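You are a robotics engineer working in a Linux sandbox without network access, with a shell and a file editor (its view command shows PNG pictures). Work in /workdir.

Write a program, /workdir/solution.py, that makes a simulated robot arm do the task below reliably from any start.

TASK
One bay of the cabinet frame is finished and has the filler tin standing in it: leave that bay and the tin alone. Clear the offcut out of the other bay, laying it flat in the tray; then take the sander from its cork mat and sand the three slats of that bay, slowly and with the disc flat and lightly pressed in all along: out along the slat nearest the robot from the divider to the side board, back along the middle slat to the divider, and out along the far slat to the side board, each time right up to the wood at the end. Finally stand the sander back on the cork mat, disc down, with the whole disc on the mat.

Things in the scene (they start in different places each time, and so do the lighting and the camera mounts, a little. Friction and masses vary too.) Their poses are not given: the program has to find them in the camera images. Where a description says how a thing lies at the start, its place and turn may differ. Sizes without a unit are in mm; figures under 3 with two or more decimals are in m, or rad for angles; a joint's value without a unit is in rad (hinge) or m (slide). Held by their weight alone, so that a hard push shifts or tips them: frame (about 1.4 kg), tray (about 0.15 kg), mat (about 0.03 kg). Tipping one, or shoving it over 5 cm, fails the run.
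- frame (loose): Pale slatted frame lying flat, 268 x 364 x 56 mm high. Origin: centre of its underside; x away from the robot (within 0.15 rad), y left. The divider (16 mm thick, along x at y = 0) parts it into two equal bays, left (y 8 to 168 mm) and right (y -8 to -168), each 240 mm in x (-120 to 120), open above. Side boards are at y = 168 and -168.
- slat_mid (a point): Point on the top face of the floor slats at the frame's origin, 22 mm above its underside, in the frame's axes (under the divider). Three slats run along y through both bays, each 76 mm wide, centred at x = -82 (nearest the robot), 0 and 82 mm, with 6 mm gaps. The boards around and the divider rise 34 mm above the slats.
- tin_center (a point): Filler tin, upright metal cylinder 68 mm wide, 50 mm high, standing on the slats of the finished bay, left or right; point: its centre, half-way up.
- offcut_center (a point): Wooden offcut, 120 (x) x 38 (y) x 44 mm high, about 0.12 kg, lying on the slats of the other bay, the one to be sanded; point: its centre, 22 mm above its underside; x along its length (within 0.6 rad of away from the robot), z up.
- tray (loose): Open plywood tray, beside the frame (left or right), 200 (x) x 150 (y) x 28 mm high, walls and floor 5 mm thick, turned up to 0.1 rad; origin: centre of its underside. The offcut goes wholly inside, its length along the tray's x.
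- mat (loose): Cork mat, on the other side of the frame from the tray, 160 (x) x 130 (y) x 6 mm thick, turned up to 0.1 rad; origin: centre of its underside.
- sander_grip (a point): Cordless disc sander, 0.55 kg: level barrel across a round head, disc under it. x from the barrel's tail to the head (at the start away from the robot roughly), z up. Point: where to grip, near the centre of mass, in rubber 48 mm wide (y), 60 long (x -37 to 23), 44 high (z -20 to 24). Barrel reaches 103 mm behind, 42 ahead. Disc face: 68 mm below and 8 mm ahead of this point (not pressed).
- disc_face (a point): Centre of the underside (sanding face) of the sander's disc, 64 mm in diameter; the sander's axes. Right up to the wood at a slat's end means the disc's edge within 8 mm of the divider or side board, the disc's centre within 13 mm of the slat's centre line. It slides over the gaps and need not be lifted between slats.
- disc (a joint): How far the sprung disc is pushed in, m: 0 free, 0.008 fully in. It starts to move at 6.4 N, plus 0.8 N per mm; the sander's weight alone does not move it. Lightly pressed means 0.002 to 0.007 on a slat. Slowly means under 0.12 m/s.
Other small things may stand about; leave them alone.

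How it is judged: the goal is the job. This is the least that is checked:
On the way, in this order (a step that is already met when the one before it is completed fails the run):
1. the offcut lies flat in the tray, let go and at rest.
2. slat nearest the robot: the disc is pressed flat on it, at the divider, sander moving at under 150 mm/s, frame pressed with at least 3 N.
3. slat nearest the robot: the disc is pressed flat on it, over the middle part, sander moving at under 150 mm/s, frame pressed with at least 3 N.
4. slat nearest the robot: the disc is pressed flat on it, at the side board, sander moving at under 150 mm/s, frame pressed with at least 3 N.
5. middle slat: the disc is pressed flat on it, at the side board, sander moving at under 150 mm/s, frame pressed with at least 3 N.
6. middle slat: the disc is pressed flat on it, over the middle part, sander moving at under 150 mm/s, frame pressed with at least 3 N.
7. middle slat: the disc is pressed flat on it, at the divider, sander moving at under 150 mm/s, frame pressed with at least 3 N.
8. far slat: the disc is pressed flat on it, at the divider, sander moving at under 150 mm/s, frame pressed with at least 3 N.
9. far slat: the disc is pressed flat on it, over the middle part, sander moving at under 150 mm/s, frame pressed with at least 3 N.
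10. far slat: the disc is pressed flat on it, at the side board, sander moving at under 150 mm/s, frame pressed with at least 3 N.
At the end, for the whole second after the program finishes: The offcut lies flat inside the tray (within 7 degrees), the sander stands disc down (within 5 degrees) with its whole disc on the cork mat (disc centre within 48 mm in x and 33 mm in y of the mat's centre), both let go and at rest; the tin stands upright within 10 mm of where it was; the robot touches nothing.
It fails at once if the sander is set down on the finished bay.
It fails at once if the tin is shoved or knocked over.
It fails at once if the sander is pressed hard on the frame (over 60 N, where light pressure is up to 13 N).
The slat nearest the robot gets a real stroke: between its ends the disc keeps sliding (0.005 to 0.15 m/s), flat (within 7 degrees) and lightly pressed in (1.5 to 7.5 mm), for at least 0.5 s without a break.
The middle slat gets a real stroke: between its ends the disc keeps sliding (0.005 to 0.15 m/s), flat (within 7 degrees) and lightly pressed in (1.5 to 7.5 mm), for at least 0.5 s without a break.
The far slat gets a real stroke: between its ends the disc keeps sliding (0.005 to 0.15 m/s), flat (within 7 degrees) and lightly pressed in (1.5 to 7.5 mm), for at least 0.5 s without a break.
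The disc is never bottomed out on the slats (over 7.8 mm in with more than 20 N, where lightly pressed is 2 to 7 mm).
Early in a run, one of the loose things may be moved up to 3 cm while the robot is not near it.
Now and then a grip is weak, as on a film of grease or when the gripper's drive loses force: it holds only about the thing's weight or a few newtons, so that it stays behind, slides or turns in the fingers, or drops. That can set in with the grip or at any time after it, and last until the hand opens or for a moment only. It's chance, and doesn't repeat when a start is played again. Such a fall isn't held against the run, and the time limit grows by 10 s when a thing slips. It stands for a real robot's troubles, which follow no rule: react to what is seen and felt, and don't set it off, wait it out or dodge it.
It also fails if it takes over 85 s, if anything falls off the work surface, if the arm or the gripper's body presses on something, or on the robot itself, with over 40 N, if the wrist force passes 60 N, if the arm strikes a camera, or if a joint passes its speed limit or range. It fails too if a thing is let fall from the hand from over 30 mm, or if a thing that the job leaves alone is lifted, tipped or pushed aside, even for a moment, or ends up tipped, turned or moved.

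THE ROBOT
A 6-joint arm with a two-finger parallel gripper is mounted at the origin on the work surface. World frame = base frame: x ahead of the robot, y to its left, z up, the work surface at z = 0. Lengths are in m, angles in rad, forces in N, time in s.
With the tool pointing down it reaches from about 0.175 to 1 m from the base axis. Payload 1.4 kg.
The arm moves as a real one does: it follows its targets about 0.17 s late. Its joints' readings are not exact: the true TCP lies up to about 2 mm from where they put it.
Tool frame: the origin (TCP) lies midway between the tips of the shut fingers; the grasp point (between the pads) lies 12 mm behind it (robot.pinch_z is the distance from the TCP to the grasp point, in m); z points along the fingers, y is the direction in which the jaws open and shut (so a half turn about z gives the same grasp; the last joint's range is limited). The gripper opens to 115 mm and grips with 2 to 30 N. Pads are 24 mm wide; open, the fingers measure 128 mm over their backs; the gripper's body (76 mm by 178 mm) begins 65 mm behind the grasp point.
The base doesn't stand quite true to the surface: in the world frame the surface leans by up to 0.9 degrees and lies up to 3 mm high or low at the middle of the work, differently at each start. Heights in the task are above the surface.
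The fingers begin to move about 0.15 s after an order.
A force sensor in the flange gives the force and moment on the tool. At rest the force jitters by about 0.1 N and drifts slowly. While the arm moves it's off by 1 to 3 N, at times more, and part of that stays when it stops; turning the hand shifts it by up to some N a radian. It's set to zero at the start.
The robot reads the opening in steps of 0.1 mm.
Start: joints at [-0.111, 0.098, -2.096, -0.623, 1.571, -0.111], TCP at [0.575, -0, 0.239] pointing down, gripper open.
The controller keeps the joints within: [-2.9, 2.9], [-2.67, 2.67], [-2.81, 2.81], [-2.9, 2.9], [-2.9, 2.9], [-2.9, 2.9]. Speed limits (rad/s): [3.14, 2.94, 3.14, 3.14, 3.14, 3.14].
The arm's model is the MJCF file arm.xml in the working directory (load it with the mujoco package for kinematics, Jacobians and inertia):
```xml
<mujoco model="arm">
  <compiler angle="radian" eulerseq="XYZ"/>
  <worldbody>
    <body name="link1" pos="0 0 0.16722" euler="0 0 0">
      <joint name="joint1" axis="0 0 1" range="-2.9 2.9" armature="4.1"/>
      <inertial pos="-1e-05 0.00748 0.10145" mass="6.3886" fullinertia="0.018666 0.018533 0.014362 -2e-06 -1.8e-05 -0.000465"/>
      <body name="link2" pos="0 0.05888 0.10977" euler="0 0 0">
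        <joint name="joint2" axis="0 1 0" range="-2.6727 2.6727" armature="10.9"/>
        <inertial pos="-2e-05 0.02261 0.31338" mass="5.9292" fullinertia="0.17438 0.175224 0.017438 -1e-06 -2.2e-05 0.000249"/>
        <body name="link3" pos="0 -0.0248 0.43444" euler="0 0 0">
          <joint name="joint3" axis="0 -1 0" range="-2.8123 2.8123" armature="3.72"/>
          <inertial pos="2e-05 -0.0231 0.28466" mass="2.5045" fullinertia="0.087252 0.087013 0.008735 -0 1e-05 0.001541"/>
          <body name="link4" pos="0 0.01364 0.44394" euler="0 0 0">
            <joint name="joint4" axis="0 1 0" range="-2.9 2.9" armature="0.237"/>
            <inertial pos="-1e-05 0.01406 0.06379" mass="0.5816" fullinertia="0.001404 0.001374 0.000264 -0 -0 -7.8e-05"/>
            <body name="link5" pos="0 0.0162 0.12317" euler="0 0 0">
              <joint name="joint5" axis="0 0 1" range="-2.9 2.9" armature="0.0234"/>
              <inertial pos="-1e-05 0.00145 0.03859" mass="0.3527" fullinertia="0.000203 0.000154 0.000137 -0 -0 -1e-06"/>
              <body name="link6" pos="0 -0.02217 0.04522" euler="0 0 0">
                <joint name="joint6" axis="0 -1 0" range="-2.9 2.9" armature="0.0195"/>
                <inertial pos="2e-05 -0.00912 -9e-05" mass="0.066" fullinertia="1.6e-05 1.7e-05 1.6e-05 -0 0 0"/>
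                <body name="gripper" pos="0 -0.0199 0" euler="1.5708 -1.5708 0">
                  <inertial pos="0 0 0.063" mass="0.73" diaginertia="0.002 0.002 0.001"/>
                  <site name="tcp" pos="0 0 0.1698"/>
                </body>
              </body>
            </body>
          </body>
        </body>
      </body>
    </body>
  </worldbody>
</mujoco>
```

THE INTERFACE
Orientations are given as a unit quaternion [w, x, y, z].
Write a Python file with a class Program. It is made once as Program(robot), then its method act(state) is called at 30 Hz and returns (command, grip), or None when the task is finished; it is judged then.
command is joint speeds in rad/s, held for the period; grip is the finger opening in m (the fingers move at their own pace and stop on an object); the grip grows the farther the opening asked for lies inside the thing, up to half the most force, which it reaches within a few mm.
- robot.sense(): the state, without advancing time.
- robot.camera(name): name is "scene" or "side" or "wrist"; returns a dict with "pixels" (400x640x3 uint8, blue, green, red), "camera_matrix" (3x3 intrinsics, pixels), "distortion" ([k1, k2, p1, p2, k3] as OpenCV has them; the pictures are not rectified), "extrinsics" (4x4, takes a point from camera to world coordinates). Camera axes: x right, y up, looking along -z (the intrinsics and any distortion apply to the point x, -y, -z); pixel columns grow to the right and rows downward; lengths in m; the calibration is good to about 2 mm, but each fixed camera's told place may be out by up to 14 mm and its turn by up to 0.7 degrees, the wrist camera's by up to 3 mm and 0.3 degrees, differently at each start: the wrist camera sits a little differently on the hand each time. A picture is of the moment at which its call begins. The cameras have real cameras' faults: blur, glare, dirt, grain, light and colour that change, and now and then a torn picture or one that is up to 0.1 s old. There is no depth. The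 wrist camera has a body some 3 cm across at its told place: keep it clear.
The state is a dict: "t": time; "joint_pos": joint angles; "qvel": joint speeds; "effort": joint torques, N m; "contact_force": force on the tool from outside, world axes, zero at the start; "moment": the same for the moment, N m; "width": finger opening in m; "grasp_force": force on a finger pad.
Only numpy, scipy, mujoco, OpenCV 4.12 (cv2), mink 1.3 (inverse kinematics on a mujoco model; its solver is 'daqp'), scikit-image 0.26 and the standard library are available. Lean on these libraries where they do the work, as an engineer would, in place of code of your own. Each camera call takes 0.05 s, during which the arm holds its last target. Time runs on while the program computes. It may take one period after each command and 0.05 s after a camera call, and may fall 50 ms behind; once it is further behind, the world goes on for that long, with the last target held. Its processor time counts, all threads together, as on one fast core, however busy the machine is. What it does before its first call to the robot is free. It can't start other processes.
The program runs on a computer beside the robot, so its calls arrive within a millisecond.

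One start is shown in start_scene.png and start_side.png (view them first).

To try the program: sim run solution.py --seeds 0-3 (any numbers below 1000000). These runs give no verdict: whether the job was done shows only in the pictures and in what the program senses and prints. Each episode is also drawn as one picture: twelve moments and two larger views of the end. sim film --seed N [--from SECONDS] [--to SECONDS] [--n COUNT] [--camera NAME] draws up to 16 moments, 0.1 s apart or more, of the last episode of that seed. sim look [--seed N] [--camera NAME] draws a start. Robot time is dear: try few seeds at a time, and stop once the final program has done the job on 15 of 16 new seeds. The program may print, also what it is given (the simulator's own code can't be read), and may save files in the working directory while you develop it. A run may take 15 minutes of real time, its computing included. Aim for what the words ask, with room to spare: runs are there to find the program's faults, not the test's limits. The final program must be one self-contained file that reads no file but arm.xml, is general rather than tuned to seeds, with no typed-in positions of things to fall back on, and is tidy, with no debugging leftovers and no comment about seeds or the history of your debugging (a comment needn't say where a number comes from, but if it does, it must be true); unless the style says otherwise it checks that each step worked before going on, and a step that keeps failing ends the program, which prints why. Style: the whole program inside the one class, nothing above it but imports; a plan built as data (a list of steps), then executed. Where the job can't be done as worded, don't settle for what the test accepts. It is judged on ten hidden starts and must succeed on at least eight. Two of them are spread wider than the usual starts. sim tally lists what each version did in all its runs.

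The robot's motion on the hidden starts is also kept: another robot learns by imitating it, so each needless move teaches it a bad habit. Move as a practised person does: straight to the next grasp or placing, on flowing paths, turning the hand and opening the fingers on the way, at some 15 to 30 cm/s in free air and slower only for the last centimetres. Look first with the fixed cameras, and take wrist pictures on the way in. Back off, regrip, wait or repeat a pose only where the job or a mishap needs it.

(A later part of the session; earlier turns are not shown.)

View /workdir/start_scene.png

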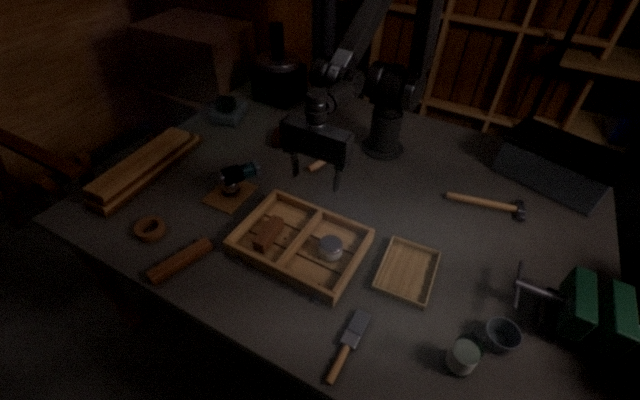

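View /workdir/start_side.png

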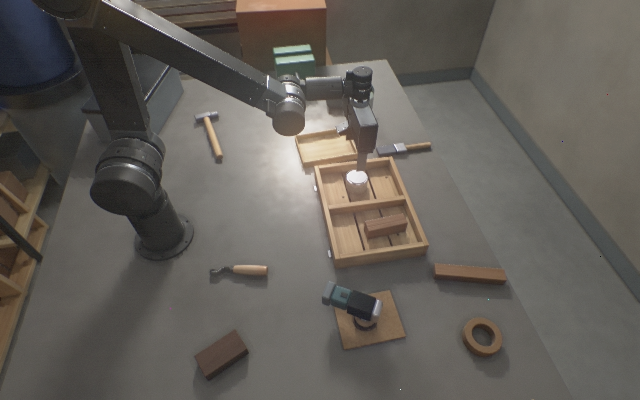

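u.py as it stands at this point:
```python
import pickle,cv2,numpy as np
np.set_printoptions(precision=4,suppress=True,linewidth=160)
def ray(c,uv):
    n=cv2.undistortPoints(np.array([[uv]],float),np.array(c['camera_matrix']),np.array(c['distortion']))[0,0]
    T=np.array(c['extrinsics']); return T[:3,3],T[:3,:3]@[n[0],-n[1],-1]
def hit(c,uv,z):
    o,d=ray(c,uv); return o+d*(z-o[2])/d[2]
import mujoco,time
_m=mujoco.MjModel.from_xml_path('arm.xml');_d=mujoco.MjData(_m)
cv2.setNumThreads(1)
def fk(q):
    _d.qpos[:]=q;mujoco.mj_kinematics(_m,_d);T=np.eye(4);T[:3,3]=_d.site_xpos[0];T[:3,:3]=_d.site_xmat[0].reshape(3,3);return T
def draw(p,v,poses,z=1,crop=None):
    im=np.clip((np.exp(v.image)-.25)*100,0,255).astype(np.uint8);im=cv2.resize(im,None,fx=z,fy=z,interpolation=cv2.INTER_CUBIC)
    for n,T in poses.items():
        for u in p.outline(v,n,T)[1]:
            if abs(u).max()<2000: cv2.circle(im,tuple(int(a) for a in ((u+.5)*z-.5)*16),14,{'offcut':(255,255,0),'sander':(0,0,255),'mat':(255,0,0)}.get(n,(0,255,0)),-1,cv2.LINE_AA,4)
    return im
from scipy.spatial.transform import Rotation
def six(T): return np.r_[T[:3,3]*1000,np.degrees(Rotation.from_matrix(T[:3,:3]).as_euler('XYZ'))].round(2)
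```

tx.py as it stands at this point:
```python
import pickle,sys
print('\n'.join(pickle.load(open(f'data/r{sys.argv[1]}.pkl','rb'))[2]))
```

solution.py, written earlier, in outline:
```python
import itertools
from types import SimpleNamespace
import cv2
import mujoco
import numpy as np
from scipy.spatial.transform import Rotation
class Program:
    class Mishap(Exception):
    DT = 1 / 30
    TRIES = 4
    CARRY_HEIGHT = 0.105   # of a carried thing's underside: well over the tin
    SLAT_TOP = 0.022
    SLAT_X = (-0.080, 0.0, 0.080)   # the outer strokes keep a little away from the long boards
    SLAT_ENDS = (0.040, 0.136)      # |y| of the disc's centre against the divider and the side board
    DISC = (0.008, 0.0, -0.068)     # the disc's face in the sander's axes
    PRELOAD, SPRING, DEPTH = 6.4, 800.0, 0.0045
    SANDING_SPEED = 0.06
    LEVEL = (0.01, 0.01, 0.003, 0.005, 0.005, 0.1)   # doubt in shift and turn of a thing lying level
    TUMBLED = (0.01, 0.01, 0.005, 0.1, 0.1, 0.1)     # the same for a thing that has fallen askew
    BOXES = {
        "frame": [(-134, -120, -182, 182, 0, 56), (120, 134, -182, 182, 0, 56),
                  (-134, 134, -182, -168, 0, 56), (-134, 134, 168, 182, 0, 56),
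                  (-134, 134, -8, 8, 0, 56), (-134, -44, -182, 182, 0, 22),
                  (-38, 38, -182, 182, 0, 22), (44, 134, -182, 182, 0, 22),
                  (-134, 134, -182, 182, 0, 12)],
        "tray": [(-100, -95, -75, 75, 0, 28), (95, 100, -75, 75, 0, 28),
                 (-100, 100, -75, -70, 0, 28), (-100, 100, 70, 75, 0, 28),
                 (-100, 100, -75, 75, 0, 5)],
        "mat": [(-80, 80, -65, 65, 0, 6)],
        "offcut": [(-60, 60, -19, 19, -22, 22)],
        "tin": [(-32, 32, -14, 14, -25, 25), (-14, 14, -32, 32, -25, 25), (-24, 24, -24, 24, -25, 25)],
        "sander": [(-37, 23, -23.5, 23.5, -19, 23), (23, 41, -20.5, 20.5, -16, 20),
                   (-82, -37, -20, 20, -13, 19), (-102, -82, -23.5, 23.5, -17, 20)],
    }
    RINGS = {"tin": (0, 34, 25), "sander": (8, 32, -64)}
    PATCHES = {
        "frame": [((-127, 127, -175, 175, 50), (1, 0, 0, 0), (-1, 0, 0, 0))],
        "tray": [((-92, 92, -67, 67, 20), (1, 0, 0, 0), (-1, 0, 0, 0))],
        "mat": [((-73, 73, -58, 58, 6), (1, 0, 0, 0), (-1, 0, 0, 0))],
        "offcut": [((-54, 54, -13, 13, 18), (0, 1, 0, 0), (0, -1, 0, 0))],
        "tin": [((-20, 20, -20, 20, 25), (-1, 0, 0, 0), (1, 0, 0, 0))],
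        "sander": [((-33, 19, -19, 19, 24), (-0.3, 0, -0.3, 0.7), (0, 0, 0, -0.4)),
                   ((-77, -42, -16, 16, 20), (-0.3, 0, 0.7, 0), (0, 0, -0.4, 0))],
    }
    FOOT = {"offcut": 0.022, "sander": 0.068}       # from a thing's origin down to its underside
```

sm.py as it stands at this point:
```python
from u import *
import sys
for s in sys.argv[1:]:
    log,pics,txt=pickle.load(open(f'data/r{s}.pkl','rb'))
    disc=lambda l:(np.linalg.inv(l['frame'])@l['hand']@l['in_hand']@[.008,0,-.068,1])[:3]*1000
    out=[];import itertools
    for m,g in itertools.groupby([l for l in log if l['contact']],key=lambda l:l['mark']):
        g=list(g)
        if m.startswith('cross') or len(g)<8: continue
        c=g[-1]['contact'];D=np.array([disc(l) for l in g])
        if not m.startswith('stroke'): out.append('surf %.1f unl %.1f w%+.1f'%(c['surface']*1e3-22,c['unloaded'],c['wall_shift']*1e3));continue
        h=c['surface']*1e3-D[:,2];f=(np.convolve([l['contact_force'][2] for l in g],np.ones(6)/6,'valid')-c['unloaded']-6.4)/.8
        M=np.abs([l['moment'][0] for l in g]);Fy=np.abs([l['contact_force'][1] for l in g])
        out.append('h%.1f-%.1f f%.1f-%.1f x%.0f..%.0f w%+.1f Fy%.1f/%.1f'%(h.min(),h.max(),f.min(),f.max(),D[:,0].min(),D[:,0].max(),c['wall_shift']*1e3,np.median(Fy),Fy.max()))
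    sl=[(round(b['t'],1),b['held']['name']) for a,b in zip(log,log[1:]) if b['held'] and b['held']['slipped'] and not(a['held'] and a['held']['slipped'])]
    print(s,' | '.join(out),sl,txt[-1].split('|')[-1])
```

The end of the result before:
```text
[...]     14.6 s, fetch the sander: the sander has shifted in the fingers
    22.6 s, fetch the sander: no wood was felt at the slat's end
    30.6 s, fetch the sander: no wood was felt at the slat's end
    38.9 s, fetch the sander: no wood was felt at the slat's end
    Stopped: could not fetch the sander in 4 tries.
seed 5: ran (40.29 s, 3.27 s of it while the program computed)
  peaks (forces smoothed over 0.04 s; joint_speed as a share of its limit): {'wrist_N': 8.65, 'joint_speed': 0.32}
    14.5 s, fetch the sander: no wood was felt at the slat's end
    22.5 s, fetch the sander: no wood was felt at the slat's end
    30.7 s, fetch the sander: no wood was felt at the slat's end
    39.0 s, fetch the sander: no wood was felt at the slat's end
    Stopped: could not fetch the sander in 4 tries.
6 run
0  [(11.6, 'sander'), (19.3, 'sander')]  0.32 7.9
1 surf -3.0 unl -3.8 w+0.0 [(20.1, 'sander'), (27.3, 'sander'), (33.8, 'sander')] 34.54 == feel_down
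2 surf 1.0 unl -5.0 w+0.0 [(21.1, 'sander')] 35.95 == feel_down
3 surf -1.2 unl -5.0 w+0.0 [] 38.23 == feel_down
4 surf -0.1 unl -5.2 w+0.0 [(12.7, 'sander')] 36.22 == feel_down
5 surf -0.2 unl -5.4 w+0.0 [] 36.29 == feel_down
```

```bash
cd /workdir; cat > pv.py <<'E'
from u import *
import sys,types
from solution import Program
class R:
    pinch_z=.0115
    def sense(s): return s.p[1]
    def camera(s,n): return s.p[2]
r=R();p=Program(r)
def view(pic):
    r.p=pic;p.poses=dict(pic[3]);p.camera_errors=pic[4];p.state=pic[1];p.hand=p.forward(pic[1]['joint_pos']);return p.picture(pic[0])
load=lambda s:pickle.load(open(f'data/r{s}.pkl','rb'))
def grid(P,n=4,f='a.png'):
    P=P+[P[0]*0]*(-len(P)%n);cv2.imwrite(f,np.vstack([np.hstack(P[i:i+n]) for i in range(0,len(P),n)]))
if __name__=='__main__':
    P=[]
    for a in sys.argv[1:]:
        s,ts=a.split(':');pics=load(s)[1]
        for t in ts.split(','):
            pic=min(pics,key=lambda q:abs(q[1]['t']-float(t)));v=view(pic);im=cv2.resize(draw(p,v,p.poses),(480,300),interpolation=3);cv2.putText(im,'%s %.2f'%(s,pic[1]['t']),(5,20),0,.6,(255,255,255),2);P.append(im)
    grid(P)
E
python3 tx.py 0 | awk '$1>9' | grep -v -e frame -e mat; python3 pv.py 0:11.2,11.6,13,15,17,19.3,21,23 4:12,12.7 1:19.5,20.1; mv a.png b.png; python3 tr.py 0
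```

View /workdir/b.png

View /workdir/a.png

```text
9.24 sander 429.5 437.5 80.8 0.1 0.2 28.7 | 0.62 28.2
9.56 sander 431.0 436.5 81.2 0.1 0.2 29.5 | 0.62 20.3
9.88 sander 431.3 437.3 80.0 0.1 0.2 29.8 | 0.59 17.4
10.62 == land0
12.74 == feel_down
13.94 == let_go
13.94 == feel_down
13.94 == release
14.28 == find_againsan
14.28 sander 423.6 125.6 93.4 0.4 0.4 -9.6 | 0.33 7.9 score 0.36
15.59 sander 419.5 126.3 82.7 0.4 0.4 -5.6 | 0.31 17.0 score 0.62
15.59 sander 423.5 126.2 95.7 0.4 0.4 -6.4 | 0.62 82.9 score 0.87
15.59 sander 428.3 129.7 127.7 0.4 0.4 -5.0 | 0.34 53.1 score 0.30
15.59 == takesan
16.66 sander 424.1 126.1 95.2 0.4 0.4 -6.4 | 0.57 19.9
16.98 sander 423.3 125.9 95.6 0.4 0.4 -6.6 | 0.56 12.8
17.29 sander 424.3 125.8 94.0 0.4 0.4 -5.8 | 0.39 12.6
17.61 sander 423.4 125.3 93.5 0.4 0.3 -7.7 | 0.28 5.2
18.23 == land0
19.32 == feel_down
19.32 == let_go
19.32 == feel_down
19.32 == release
19.66 == find_againsan
19.66 sander 421.6 114.8 95.6 0.7 0.3 -15.5 | 0.28 7.7 score 0.32
20.91 sander 474.0 208.4 75.5 0.7 0.3 4.0 | 0.39 49.7 score 0.53
20.91 sander 484.8 207.7 93.4 0.6 0.3 2.6 | 0.39 57.5 score 0.36
20.91 sander 533.7 215.9 128.1 0.6 0.4 5.9 | 0.34 46.9 score 0.21
20.91 == takesan
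22.02 sander 476.0 202.0 75.5 0.7 0.3 -2.1 | 0.42 21.1
22.34 sander 474.9 209.2 75.5 0.7 0.4 1.0 | 0.37 13.6
22.66 sander 477.3 205.8 75.0 0.7 0.3 0.0 | 0.37 16.4
22.98 sander 478.9 206.2 74.7 0.7 0.3 2.2 | 0.45 11.4
23.29 sander 482.5 206.6 75.2 0.7 0.3 1.4 | 0.37 8.1
23.61 == let_go
23.61 == release
23.98 == find_againsan
23.98 sander 490.2 204.2 96.5 0.8 0.2 -1.1 | 0.32 5.8 score 0.20
25.29 sander 484.2 192.9 74.6 0.8 0.2 -5.0 | 0.45 54.1 score 0.58
25.29 sander 494.7 196.4 97.5 0.8 0.2 -6.2 | 0.35 53.4 score 0.38
25.29 sander 533.9 208.0 130.1 0.8 0.2 -5.8 | 0.35 55.4 score 0.28
25.29 == takesan
26.39 sander 487.7 192.5 73.9 0.7 0.2 -4.8 | 0.42 14.0
26.71 sander 487.8 192.2 73.5 0.7 0.2 -5.0 | 0.46 14.2
27.02 sander 489.7 191.8 72.7 0.7 0.2 -5.3 | 0.28 8.6
27.34 sander 491.4 191.6 73.5 0.7 0.2 -7.4 | 0.32 7.9
```

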